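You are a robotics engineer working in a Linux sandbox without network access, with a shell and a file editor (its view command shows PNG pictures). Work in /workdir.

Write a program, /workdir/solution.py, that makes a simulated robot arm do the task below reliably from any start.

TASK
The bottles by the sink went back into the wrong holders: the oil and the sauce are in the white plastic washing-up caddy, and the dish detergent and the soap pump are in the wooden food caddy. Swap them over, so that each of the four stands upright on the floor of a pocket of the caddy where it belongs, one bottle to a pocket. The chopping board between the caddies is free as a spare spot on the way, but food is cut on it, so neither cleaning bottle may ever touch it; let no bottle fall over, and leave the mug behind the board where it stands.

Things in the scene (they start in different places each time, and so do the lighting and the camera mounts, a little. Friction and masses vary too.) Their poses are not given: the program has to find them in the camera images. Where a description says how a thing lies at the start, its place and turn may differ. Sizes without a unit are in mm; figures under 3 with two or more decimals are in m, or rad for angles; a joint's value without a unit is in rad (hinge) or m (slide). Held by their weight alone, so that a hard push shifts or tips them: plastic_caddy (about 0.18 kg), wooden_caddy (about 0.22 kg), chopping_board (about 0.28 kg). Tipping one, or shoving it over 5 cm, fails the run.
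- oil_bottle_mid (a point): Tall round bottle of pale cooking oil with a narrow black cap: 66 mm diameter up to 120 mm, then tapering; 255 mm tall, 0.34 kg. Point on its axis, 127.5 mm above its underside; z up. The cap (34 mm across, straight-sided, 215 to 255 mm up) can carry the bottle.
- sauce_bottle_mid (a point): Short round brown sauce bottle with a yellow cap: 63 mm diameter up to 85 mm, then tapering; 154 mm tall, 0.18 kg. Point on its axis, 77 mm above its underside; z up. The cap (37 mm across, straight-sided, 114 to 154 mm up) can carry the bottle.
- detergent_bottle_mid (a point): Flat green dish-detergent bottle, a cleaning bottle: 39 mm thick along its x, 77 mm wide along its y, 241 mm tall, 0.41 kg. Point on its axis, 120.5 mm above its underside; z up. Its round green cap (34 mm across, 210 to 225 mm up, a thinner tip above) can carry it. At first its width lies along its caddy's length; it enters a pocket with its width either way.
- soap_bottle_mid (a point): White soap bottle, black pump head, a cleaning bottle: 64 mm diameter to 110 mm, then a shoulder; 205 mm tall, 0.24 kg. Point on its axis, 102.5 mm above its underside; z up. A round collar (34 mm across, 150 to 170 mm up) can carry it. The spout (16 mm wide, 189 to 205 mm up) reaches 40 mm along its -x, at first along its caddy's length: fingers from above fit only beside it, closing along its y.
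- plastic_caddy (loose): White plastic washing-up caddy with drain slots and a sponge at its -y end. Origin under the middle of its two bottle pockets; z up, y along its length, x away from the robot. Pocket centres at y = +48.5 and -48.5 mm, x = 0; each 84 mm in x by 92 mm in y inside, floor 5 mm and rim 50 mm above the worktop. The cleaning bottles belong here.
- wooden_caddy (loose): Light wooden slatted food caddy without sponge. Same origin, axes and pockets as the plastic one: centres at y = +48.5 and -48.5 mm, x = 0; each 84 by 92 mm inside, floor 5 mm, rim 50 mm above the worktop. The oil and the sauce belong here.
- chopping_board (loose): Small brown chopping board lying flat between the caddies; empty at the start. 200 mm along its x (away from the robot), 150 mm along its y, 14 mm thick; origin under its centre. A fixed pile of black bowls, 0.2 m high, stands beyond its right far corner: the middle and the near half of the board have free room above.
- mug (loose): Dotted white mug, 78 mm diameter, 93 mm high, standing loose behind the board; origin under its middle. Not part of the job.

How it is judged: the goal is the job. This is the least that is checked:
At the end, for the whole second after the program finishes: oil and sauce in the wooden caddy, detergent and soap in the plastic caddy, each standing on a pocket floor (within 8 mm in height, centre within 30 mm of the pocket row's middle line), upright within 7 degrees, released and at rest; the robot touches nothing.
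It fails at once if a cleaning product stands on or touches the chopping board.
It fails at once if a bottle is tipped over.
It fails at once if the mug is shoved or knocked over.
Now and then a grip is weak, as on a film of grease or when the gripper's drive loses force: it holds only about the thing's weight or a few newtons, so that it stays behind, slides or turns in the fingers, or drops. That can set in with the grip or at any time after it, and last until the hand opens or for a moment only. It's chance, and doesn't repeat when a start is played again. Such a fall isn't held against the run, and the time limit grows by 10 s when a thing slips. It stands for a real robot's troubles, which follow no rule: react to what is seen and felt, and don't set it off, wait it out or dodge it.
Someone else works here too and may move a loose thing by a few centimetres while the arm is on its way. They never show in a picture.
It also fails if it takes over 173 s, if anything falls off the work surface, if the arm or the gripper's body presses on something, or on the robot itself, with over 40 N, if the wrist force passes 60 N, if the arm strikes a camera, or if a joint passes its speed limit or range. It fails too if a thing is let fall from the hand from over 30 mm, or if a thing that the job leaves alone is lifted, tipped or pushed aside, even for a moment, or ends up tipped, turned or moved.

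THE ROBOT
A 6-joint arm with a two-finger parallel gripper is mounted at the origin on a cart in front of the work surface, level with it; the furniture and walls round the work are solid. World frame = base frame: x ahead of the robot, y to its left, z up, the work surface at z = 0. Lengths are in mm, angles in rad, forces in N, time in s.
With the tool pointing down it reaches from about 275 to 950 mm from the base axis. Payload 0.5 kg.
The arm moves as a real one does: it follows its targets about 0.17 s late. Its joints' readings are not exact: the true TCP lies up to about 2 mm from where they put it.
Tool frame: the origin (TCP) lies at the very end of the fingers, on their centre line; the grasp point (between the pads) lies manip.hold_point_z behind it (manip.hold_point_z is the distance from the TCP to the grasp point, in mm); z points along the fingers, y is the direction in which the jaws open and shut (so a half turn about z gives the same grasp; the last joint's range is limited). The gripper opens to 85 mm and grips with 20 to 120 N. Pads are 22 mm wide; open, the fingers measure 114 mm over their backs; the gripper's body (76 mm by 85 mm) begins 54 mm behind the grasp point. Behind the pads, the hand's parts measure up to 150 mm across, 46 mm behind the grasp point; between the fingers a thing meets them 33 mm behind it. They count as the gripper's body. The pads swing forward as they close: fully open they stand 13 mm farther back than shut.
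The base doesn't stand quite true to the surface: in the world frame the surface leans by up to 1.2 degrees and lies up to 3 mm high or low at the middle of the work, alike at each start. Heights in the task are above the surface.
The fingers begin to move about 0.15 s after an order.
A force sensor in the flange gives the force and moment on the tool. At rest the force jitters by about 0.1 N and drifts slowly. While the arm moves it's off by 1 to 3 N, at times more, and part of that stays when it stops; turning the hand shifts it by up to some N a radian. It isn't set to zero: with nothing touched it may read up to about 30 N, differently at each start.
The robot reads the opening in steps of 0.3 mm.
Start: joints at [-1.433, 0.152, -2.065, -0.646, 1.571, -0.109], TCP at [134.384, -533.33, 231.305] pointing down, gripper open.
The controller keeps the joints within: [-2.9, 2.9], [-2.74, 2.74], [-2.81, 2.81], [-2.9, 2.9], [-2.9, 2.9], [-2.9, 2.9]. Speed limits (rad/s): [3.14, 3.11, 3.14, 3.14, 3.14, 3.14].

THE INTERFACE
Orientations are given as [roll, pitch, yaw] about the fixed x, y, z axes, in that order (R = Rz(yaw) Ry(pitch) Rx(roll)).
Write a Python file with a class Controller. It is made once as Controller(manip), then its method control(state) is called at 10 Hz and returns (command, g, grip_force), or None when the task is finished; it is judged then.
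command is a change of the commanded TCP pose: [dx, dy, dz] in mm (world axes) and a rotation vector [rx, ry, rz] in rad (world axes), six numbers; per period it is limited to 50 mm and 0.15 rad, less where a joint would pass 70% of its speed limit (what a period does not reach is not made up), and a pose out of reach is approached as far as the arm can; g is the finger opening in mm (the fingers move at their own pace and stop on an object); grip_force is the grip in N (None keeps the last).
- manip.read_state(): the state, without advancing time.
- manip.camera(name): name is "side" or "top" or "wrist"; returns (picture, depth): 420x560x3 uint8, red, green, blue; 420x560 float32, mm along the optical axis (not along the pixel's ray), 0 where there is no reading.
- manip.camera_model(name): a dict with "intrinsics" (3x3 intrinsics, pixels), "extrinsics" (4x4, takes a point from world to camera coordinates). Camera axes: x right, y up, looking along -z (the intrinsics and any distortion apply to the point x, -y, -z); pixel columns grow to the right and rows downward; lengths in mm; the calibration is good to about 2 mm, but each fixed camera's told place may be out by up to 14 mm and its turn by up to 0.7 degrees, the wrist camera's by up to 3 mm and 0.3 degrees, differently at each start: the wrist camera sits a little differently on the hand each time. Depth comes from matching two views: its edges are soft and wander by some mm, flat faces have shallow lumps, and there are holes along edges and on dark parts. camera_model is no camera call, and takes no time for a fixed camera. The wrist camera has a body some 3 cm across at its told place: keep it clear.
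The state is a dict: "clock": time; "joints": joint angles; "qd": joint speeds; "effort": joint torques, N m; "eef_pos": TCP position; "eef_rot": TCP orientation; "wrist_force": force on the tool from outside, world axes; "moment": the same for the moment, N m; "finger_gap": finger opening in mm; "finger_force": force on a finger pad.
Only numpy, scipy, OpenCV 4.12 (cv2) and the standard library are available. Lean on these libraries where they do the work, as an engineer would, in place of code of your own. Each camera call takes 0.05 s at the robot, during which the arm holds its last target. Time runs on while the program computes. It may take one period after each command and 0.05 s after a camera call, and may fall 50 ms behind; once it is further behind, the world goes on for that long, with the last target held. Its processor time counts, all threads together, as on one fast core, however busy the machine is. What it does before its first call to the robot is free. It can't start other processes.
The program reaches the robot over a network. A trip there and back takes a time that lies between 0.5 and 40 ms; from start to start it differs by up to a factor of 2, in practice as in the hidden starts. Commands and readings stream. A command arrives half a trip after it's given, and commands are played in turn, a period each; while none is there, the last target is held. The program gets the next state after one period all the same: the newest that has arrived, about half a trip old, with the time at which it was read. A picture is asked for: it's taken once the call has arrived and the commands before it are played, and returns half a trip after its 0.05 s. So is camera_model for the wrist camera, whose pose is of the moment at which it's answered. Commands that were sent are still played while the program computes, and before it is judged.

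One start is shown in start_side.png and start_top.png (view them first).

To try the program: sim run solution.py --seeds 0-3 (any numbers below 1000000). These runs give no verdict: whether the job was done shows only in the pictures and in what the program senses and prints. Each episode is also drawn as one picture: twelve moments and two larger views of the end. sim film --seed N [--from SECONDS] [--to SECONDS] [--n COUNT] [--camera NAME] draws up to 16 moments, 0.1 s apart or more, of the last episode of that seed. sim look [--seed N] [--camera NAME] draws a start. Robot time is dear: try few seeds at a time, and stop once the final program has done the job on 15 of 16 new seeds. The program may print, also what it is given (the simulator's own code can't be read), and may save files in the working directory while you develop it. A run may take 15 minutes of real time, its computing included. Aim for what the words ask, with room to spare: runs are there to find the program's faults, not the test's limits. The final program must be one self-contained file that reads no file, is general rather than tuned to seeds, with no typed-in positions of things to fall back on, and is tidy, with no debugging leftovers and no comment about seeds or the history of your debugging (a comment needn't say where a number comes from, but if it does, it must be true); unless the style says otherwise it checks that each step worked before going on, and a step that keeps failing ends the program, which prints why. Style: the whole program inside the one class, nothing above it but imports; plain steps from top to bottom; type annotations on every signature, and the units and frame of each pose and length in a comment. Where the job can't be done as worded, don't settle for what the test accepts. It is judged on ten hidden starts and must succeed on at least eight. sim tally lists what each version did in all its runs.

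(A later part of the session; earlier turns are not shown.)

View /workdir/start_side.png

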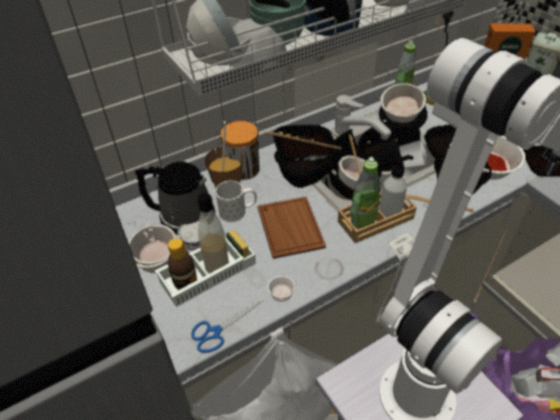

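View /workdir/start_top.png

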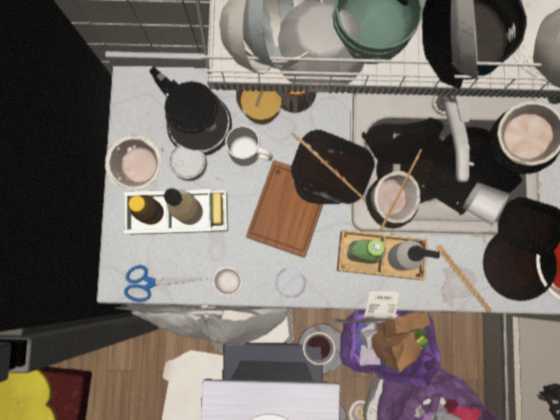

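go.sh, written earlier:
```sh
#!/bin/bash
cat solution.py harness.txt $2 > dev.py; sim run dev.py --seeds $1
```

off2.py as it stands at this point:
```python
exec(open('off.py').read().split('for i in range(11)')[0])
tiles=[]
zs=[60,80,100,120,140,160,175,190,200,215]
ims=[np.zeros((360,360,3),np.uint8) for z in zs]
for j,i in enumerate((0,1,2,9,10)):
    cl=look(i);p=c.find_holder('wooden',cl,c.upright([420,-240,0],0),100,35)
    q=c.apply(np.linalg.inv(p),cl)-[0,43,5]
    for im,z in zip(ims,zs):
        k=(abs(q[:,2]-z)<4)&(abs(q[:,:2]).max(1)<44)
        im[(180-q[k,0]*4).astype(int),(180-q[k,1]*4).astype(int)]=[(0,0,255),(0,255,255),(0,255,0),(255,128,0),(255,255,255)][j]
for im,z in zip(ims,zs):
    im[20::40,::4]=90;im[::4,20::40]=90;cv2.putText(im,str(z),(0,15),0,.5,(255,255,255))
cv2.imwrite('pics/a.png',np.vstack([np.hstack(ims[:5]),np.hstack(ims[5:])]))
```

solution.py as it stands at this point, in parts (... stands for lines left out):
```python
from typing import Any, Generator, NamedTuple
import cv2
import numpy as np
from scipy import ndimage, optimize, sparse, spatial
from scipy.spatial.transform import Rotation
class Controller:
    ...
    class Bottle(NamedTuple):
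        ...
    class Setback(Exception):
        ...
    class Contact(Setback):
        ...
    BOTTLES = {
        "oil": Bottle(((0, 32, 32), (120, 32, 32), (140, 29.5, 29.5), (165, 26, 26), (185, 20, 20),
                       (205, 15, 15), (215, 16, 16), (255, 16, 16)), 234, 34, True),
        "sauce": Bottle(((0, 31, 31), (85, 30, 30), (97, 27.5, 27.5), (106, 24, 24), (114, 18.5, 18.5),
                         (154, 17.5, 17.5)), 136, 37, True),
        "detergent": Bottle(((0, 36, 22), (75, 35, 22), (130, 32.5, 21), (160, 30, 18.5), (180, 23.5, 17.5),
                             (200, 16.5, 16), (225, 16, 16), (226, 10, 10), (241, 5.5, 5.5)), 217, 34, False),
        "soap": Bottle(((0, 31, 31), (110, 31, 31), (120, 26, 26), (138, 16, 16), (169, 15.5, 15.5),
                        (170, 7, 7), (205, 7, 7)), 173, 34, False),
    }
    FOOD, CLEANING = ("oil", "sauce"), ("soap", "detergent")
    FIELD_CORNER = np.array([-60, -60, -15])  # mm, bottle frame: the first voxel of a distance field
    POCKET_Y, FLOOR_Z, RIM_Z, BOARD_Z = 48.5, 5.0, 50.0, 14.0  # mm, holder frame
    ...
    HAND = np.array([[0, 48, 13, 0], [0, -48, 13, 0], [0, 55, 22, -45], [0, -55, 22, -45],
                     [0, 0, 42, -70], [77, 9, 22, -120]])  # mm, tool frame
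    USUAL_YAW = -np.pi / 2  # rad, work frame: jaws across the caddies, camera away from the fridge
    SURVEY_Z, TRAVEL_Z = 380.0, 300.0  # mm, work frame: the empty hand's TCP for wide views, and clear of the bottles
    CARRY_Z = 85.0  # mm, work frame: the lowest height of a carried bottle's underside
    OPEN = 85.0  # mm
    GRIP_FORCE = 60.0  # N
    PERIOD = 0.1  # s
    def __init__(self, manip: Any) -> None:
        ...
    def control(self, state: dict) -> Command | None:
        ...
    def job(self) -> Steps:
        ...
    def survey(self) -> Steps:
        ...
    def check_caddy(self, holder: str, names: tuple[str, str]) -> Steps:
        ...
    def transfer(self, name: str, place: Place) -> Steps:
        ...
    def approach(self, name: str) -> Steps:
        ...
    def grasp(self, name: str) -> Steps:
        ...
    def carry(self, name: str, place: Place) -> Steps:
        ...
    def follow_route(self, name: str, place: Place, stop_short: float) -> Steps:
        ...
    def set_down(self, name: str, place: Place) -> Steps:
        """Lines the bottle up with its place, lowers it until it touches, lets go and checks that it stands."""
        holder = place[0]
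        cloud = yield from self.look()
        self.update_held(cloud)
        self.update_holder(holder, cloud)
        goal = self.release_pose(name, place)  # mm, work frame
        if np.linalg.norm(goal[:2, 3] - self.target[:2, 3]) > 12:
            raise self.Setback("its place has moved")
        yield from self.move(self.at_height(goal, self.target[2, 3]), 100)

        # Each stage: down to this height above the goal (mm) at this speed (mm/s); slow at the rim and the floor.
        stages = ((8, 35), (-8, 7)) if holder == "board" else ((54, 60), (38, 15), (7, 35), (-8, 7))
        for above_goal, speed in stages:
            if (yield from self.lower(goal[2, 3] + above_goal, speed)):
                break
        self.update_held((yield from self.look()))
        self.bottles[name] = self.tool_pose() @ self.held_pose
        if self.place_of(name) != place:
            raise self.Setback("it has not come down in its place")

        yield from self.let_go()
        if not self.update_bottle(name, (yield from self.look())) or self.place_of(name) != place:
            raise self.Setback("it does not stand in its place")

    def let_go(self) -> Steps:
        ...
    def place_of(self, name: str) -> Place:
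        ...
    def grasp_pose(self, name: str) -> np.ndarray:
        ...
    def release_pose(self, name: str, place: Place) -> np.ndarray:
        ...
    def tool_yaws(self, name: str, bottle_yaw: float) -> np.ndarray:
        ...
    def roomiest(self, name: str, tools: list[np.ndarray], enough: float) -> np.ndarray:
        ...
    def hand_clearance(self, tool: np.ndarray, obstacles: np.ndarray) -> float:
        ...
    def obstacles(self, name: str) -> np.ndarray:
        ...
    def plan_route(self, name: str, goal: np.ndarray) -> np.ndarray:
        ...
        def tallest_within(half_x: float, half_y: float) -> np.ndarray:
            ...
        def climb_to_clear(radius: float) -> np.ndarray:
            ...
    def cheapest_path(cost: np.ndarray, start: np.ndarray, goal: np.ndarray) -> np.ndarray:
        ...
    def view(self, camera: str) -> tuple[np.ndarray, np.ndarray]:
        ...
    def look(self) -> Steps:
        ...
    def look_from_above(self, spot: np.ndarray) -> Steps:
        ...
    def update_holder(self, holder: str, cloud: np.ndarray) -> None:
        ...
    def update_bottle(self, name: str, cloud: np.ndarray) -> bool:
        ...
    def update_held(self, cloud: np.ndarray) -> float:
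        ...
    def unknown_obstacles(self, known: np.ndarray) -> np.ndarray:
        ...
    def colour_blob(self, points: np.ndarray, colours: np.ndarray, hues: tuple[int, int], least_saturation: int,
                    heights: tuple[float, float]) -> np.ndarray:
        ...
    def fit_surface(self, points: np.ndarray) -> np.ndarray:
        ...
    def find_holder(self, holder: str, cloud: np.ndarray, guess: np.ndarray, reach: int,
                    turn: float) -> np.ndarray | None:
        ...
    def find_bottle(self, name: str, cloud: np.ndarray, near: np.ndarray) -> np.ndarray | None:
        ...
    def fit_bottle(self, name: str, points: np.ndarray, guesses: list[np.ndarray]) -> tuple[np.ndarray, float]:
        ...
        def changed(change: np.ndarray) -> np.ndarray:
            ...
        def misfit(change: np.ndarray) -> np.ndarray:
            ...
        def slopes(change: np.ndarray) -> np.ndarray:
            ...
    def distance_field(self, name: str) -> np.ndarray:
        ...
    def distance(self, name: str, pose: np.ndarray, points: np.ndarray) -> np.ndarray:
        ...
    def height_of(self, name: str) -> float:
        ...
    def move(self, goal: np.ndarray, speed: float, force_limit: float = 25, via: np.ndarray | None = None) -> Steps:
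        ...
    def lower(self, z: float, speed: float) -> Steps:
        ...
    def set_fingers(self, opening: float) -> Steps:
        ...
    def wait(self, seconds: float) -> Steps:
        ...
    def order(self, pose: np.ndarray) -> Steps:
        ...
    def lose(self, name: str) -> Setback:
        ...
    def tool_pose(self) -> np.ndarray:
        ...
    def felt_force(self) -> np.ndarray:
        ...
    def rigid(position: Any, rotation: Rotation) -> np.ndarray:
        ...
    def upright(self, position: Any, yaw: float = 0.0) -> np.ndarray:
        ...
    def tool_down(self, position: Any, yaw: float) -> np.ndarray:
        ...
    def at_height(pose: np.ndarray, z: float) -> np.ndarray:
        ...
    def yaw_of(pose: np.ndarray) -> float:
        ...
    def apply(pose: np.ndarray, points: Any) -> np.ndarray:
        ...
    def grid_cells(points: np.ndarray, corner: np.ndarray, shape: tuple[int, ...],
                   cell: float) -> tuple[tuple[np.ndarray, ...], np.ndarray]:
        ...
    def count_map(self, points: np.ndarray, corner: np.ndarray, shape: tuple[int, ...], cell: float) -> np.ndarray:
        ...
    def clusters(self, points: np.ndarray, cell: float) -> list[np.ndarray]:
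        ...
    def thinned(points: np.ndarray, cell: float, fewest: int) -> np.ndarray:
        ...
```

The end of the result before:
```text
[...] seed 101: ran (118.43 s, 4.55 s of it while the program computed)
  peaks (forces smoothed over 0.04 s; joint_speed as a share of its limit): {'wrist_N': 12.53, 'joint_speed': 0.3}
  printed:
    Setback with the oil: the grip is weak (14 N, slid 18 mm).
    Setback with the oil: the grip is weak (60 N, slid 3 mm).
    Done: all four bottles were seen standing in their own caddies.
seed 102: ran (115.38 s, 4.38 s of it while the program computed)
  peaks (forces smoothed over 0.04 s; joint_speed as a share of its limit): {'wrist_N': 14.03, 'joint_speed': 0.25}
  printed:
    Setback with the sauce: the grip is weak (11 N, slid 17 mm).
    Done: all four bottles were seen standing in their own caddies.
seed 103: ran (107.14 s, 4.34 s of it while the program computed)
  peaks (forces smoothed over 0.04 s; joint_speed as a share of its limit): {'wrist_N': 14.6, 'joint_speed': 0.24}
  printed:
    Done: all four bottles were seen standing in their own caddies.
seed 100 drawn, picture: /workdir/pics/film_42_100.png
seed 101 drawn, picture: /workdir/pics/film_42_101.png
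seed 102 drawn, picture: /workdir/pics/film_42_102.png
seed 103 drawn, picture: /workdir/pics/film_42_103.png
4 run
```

```bash
cd /workdir; python3 - <<'E'
import re,glob,numpy as np
o=[]
for f in glob.glob('data/r219*.txt'):
    prev=''
    for l in open(f):
        m=re.search(r'hold (\w+) (\[.*?\]) yaw .* -> (\[.*?\]) yaw',l)
        if m and 'bottle' in prev: o.append((round(eval(m[3])[2]-eval(m[2])[2],1),m[1]))
        if 'tool' not in l: prev=l
o.sort();print(len(o),o[:4],o[-10:])
E
cat > ends.py <<'E'
import cv2,sys,glob,numpy as np
t=[]
for s in sys.argv[1:]:
    a=cv2.imread(sorted(glob.glob(f'pics/film_*_{s}.png'),key=lambda f:int(f.split('_')[1]))[-1])
    b=np.hstack([cv2.resize(a[675:,:600],(400,300)),cv2.resize(a[675+110:675+350,600+90:600+510],(525,300))]);cv2.putText(b,s,(5,290),0,1,(0,0,255),2);t.append(b)
cv2.imwrite('pics/a.png',np.vstack([np.hstack(t[i:i+2]) for i in range(0,len(t),2)]))
E
sim run solution.py --seeds 104-107; python3 ends.py 100 101 102 103 104 105 106 107
```

View /workdir/pics/a.png

```text
57 [(-1.4, 'oil'), (-1.2, 'oil'), (-1.0, 'sauce'), (-0.9, 'detergent')] [(0.4, 'oil'), (0.4, 'oil'), (0.4, 'oil'), (0.4, 'oil'), (0.4, 'sauce'), (0.4, 'sauce'), (0.4, 'soap'), (3.4, 'detergent'), (13.2, 'detergent'), (18.6, 'soap')]
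seed 104: ran (105.78 s, 4.0 s of it while the program computed)
  peaks (forces smoothed over 0.04 s; joint_speed as a share of its limit): {'wrist_N': 14.06, 'joint_speed': 0.24}
  printed:
    Done: all four bottles were seen standing in their own caddies.
seed 105: ran (108.93 s, 4.03 s of it while the program computed)
  peaks (forces smoothed over 0.04 s; joint_speed as a share of its limit): {'wrist_N': 10.93, 'joint_speed': 0.23}
  printed:
    Done: all four bottles were seen standing in their own caddies.
seed 106: ran (107.03 s, 4.06 s of it while the program computed)
  peaks (forces smoothed over 0.04 s; joint_speed as a share of its limit): {'wrist_N': 13.77, 'joint_speed': 0.24}
  printed:
    Done: all four bottles were seen standing in their own caddies.
seed 107: ran (113.57 s, 4.29 s of it while the program computed)
  peaks (forces smoothed over 0.04 s; joint_speed as a share of its limit): {'wrist_N': 12.09, 'joint_speed': 0.25}
  printed:
    Setback with the oil: the grip is weak (41 N, slid 0 mm).
    Done: all four bottles were seen standing in their own caddies.
seed 104 drawn, picture: /workdir/pics/film_46_104.png
seed 105 drawn, picture: /workdir/pics/film_46_105.png
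seed 106 drawn, picture: /workdir/pics/film_46_106.png
seed 107 drawn, picture: /workdir/pics/film_46_107.png
4 run
```

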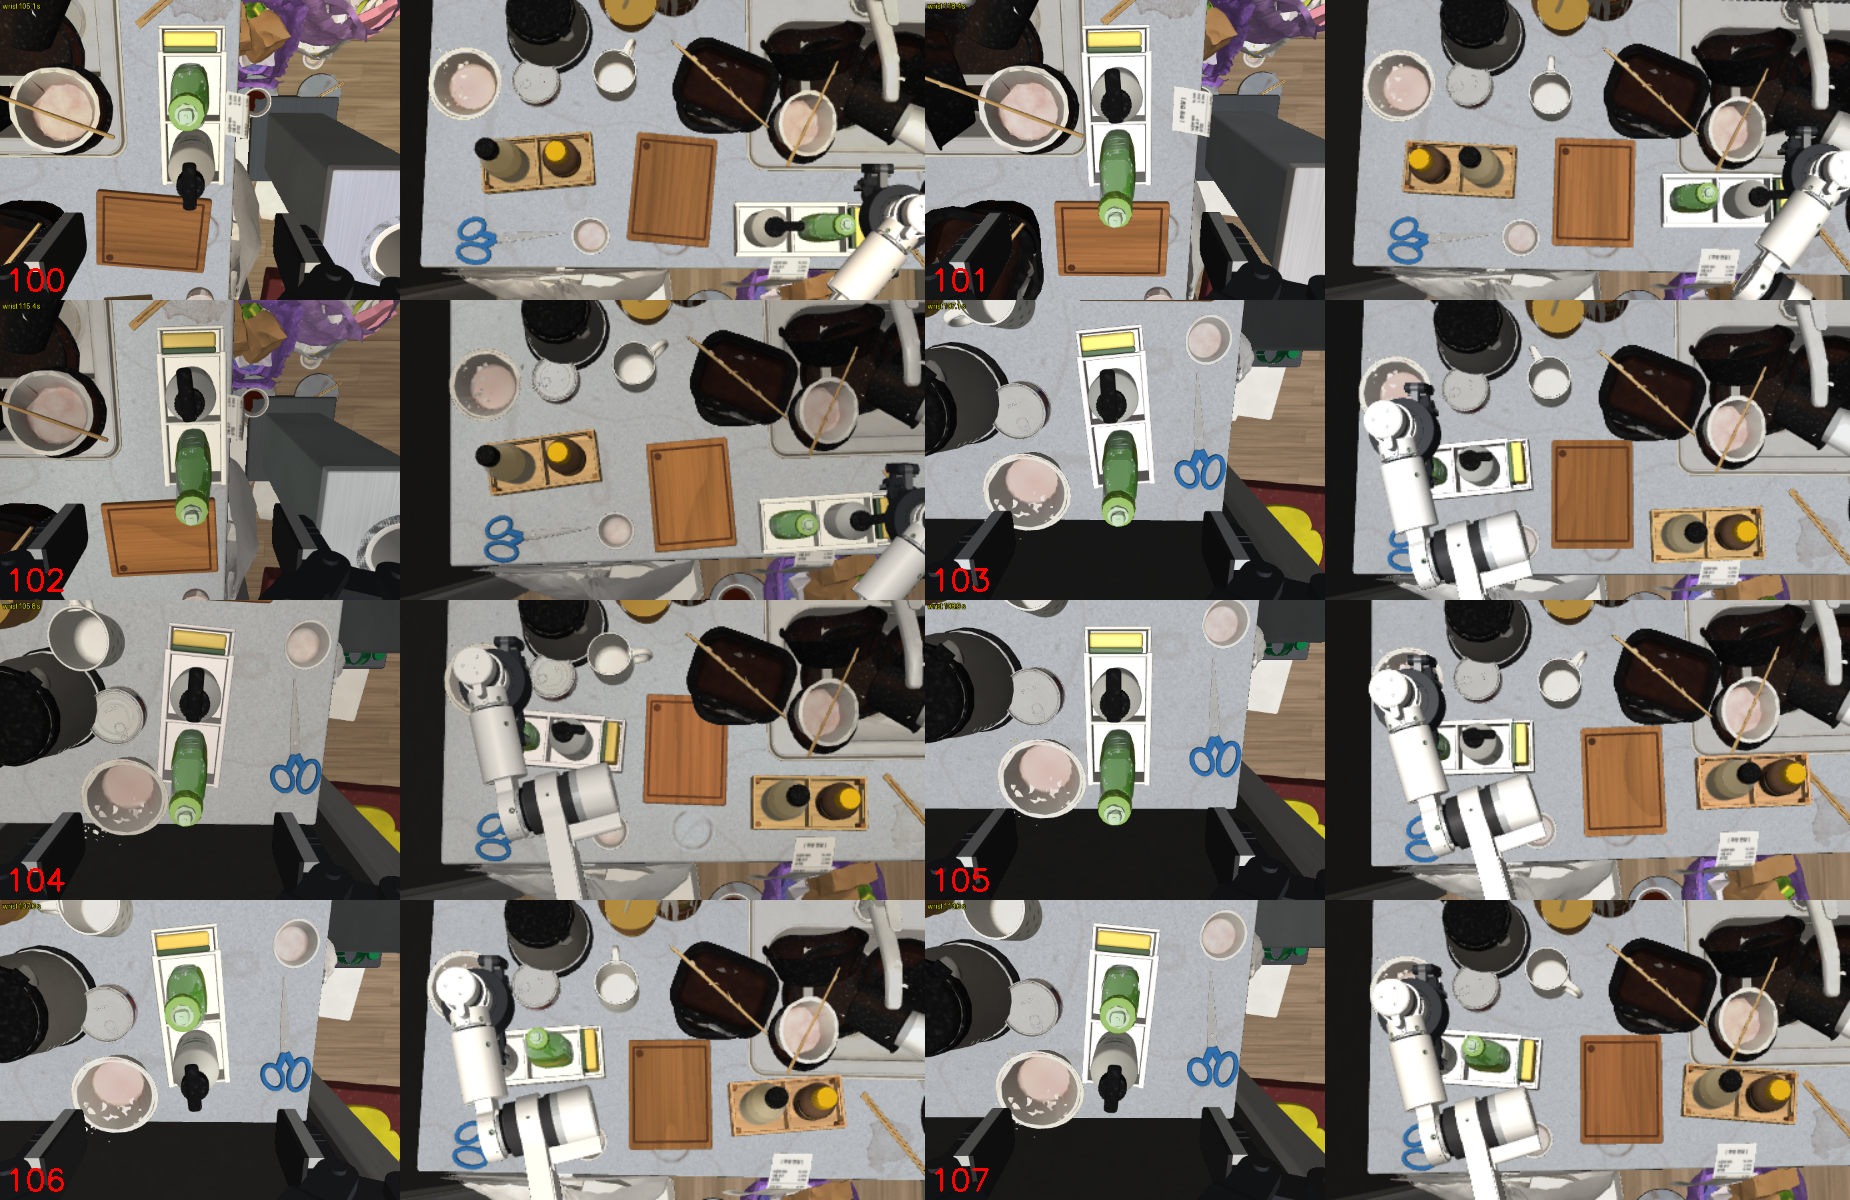

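```bash
cd /workdir; sim run solution.py --seeds 108-111; sim run solution.py --seeds 112-115; python3 ends.py 108 109 110 111 112 113 114 115; md5sum solution.py
```

View /workdir/pics/a.png

```text
seed 108: ran (109.02 s, 4.28 s of it while the program computed)
  peaks (forces smoothed over 0.04 s; joint_speed as a share of its limit): {'wrist_N': 10.26, 'joint_speed': 0.29}
  printed:
    Done: all four bottles were seen standing in their own caddies.
seed 109: ran (119.05 s, 4.57 s of it while the program computed)
  peaks (forces smoothed over 0.04 s; joint_speed as a share of its limit): {'wrist_N': 15.46, 'joint_speed': 0.29}
  printed:
    Setback with the oil: its place has moved.
    Setback with the oil: its place has moved.
    Setback with the soap: it has slid in the fingers.
    Done: all four bottles were seen standing in their own caddies.
seed 110: ran (104.37 s, 4.62 s of it while the program computed)
  peaks (forces smoothed over 0.04 s; joint_speed as a share of its limit): {'wrist_N': 12.46, 'joint_speed': 0.3}
  printed:
    Done: all four bottles were seen standing in their own caddies.
seed 111: ran (107.98 s, 4.13 s of it while the program computed)
  peaks (forces smoothed over 0.04 s; joint_speed as a share of its limit): {'wrist_N': 12.12, 'joint_speed': 0.29}
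  printed:
    Done: all four bottles were seen standing in their own caddies.
seed 108 drawn, picture: /workdir/pics/film_50_108.png
seed 109 drawn, picture: /workdir/pics/film_50_109.png
seed 110 drawn, picture: /workdir/pics/film_50_110.png
seed 111 drawn, picture: /workdir/pics/film_50_111.png
4 run
seed 112: ran (107.57 s, 4.33 s of it while the program computed)
  peaks (forces smoothed over 0.04 s; joint_speed as a share of its limit): {'wrist_N': 14.62, 'joint_speed': 0.23}
  printed:
    Setback with the sauce: its place has moved.
    Done: all four bottles were seen standing in their own caddies.
seed 113: ran (107.72 s, 4.14 s of it while the program computed)
  peaks (forces smoothed over 0.04 s; joint_speed as a share of its limit): {'wrist_N': 11.94, 'joint_speed': 0.29}
  printed:
    Done: all four bottles were seen standing in their own caddies.
seed 114: ran (106.15 s, 4.15 s of it while the program computed)
  peaks (forces smoothed over 0.04 s; joint_speed as a share of its limit): {'wrist_N': 16.81, 'joint_speed': 0.28}
  printed:
    Done: all four bottles were seen standing in their own caddies.
seed 115: ran (106.91 s, 4.33 s of it while the program computed)
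  peaks (forces smoothed over 0.04 s; joint_speed as a share of its limit): {'wrist_N': 13.68, 'joint_speed': 0.24}
  printed:
    Done: all four bottles were seen standing in their own caddies.
seed 112 drawn, picture: /workdir/pics/film_54_112.png
seed 113 drawn, picture: /workdir/pics/film_54_113.png
seed 114 drawn, picture: /workdir/pics/film_54_114.png
seed 115 drawn, picture: /workdir/pics/film_54_115.png
4 run
c9180095fd11d4d16d6a4af0fd1ccd26  solution.py
```

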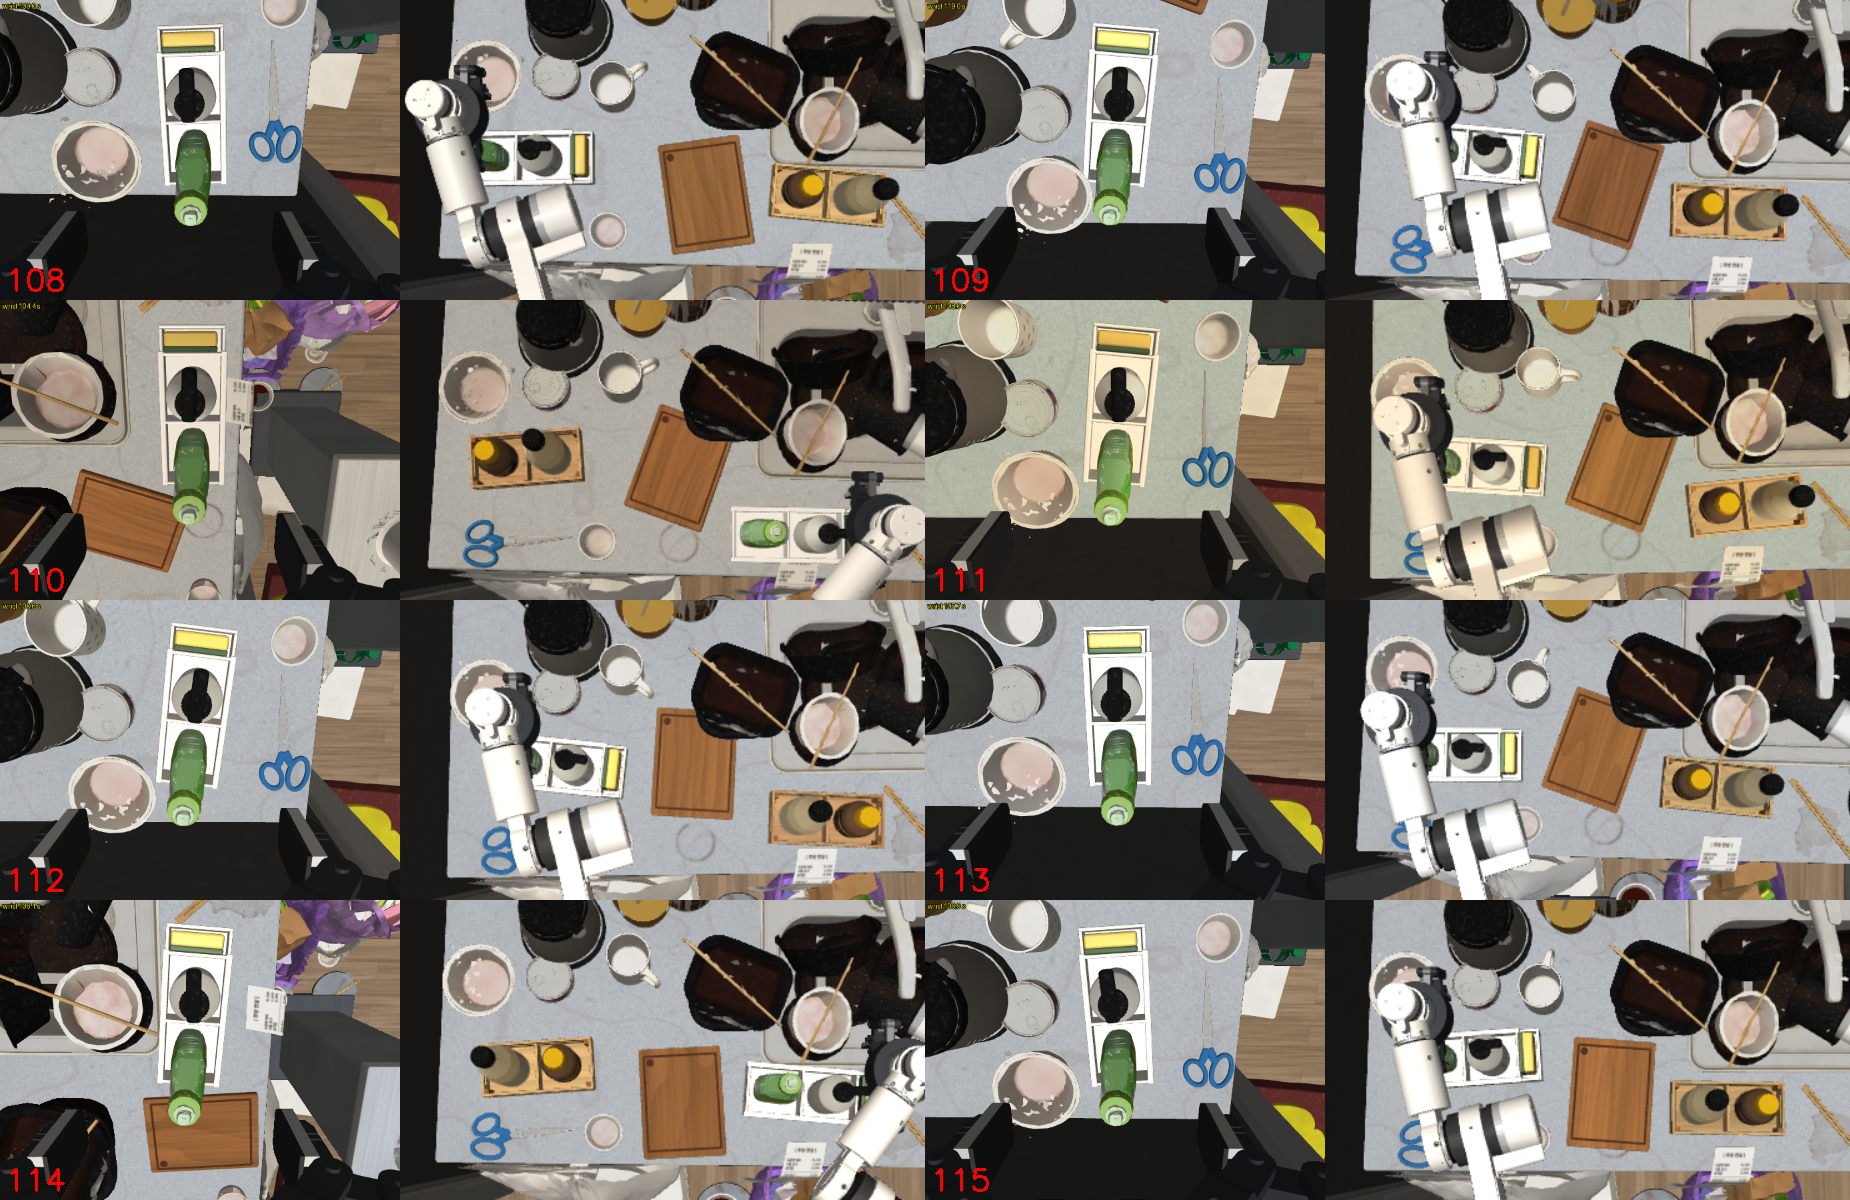

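```bash
cd /workdir; for s in $(seq 100 115); do p=$(sim look --seed $s --camera top | awk '{print $2}'); mv $p pics/L$s.png; done; sim film --seed 109 --from 17 --to 26 --n 12 --camera wrist; sim film --seed 112 --from 16 --to 24 --n 12 --camera wrist; python3 - <<'E'
import cv2,glob,numpy as np
t=[]
for s in range(100,116):
    e=cv2.resize(cv2.imread(glob.glob(f'pics/film_*_{s}.png')[0])[675:,600:],(560,420),interpolation=cv2.INTER_AREA);a=cv2.imread(f'pics/L{s}.png')
    g=lambda x:cv2.GaussianBlur(cv2.cvtColor(x,cv2.COLOR_BGR2GRAY).astype(np.float32),(0,0),1)
    m=np.zeros((420,560),np.uint8);m[:100,230:]=1;m[100:200,300:]=1
    H=np.eye(3,dtype=np.float32);_,H=cv2.findTransformECC(g(e),g(a),H,cv2.MOTION_HOMOGRAPHY,(3,100,1e-5),None,5)
    a=cv2.warpPerspective(a,H,(560,420),flags=cv2.WARP_INVERSE_MAP|cv2.INTER_LINEAR)
    o=np.dstack([g(e),g(e),g(a)]).astype(np.uint8)[110:320,100:460];o=cv2.resize(o,None,fx=1.35,fy=1.35);cv2.putText(o,str(s),(3,275),0,.8,(0,255,0),2);t.append(o)
cv2.imwrite('pics/a.png',np.vstack([np.hstack(t[i:i+4]) for i in range(0,16,4)]))
E
ls -t pics | head -4
```

View /workdir/pics/a.png

```text
picture: /workdir/pics/part_5_109.png
picture: /workdir/pics/part_6_112.png
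a.png
part_6_112.png
part_5_109.png
L115.png
```

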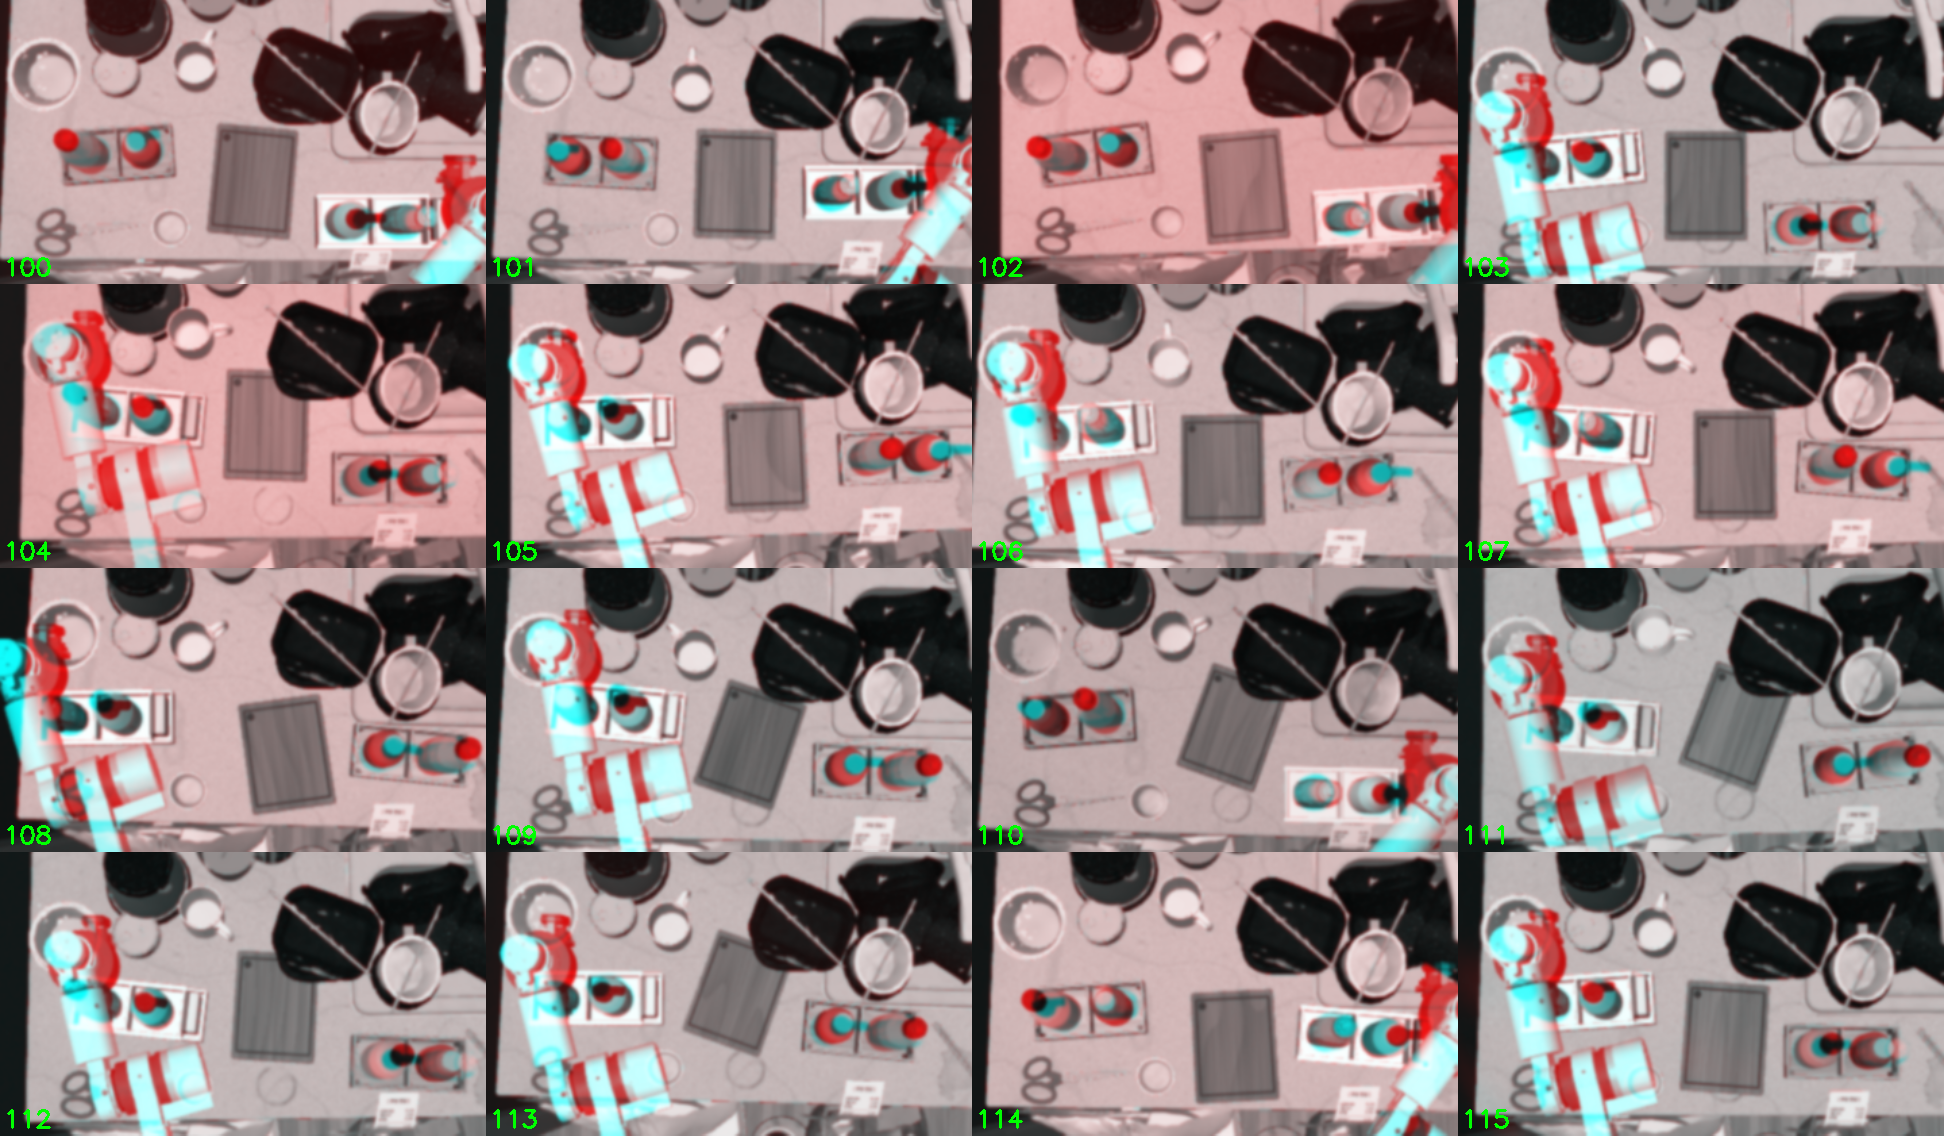

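```bash
cd /workdir; cp solution.py v16.py; python3 - <<'E'
s=open('solution.py').read()
a='''        if np.linalg.norm(goal[:2, 3] - self.target[:2, 3]) > 12:
'''
assert s.count(a)==1
s=s.replace(a,'''        leeway = 45 if holder == "board" else 12  # mm; on the board, a neighbouring spot may now be the best
        if np.linalg.norm(goal[:2, 3] - self.target[:2, 3]) > leeway:
''')
open('solution.py','w').write(s)
E
diff v16.py solution.py; sim run solution.py --seeds 109,112; python3 ends.py 109 112
python3 - <<'E'
import ast
t=ast.parse(open('/workdir/solution.py').read())
print([type(n).__name__ for n in t.body])
for n in ast.walk(t):
    if isinstance(n,ast.Lambda): print('lambda',n.lineno)
    if isinstance(n,ast.FunctionDef) and (n.returns is None or any(a.annotation is None and a.arg!='self' for a in n.args.args)): print('unannotated',n.name)
E
grep -n -i "seed\|debug\|open(\|pickle" solution.py; wc -l solution.py; sim tally
```

View /workdir/pics/a.png

```text
253c253,254
<         if np.linalg.norm(goal[:2, 3] - self.target[:2, 3]) > 12:
---
>         leeway = 45 if holder == "board" else 12  # mm; on the board, a neighbouring spot may now be the best
>         if np.linalg.norm(goal[:2, 3] - self.target[:2, 3]) > leeway:
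seed 109: ran (107.89 s, 3.99 s of it while the program computed)
  peaks (forces smoothed over 0.04 s; joint_speed as a share of its limit): {'wrist_N': 11.58, 'joint_speed': 0.29}
  printed:
    Done: all four bottles were seen standing in their own caddies.
seed 112: ran (105.58 s, 3.92 s of it while the program computed)
  peaks (forces smoothed over 0.04 s; joint_speed as a share of its limit): {'wrist_N': 10.14, 'joint_speed': 0.23}
  printed:
    Done: all four bottles were seen standing in their own caddies.
seed 109 drawn, picture: /workdir/pics/film_56_109.png
seed 112 drawn, picture: /workdir/pics/film_56_112.png
2 run
['ImportFrom', 'Import', 'Import', 'ImportFrom', 'ImportFrom', 'ClassDef']
733 solution.py
versions 1-2: 2 runs
version 3, snap.py: 10 runs, on seeds 1-10; peak wrist force 0 N, highest fall 0 mm, largest shift of a thing to be left alone 0 mm
version 4, dev.py: 1 runs, on seeds 0; peak wrist force 61 N, highest fall 0 mm, largest shift of a thing to be left alone 0 mm
version 5, dev.py: 1 runs, on seeds 0; peak wrist force 1 N, highest fall 0 mm, largest shift of a thing to be left alone 0 mm
version 6, dev.py: 5 runs, on seeds 0-4; peak wrist force 11 N, highest fall 0 mm, largest shift of a thing to be left alone 0 mm
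version 7, dev.py: 4 runs, on seeds 5-8; peak wrist force 10 N, highest fall 0 mm, largest shift of a thing to be left alone 0 mm
version 8, dev.py: 3 runs, on seeds 5-7; peak wrist force 7 N, highest fall 657 mm, largest shift of a thing to be left alone 0 mm
version 9, dev.py: 4 runs, on seeds 9-12; peak wrist force 16 N, highest fall 0 mm, largest shift of a thing to be left alone 0 mm
version 10, dev_m.py: 2 runs, on seeds 5-6; peak wrist force 16 N, highest fall 0 mm, largest shift of a thing to be left alone 0 mm
version 11, dev_s.py: 2 runs, on seeds 13-14; peak wrist force 15 N, highest fall 485 mm, largest shift of a thing to be left alone 0 mm
version 12, dev.py: 4 runs, on seeds 23,34,39,47; peak wrist force 14 N, highest fall 0 mm, largest shift of a thing to be left alone 0 mm
version 13, solution.py: 16 runs, on seeds 100-115; peak wrist force 17 N, highest fall 0 mm, largest shift of a thing to be left alone 0 mm
version 14, solution.py as it stands: 2 runs, on seeds 109,112; peak wrist force 12 N, highest fall 0 mm, largest shift of a thing to be left alone 0 mm
```

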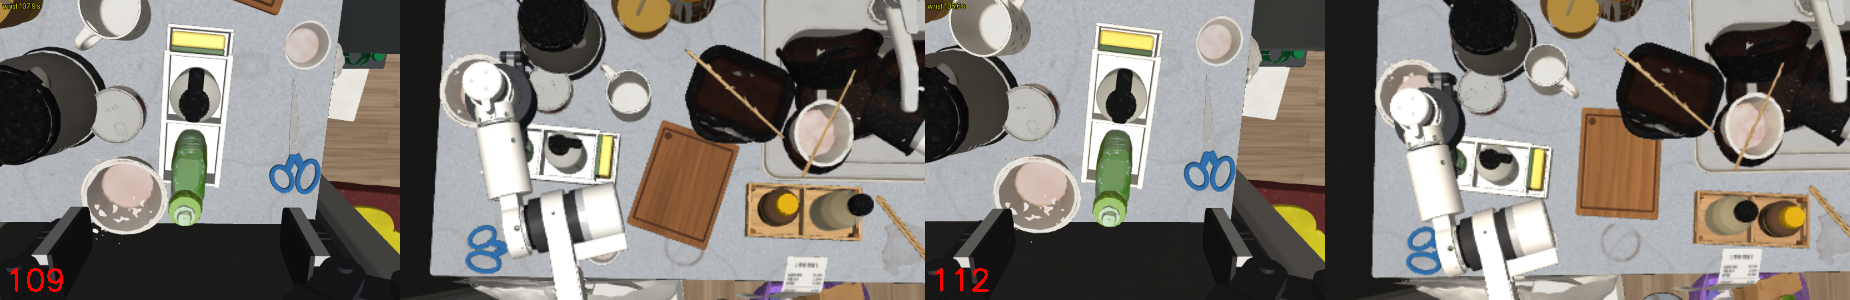

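```bash
cd /workdir; mkdir -p dev && mv an*.py off*.py probe.py snap.py u.py v1.py v2.py v16.py dev*.py *.txt go.sh summ.py routes.py replay.py ends.py dev/; rm -rf data __pycache__; ls; python3 -c "import solution"; rm -rf __pycache__
```

```text
dev
pics
solution.py
start_side.png
start_top.png
```

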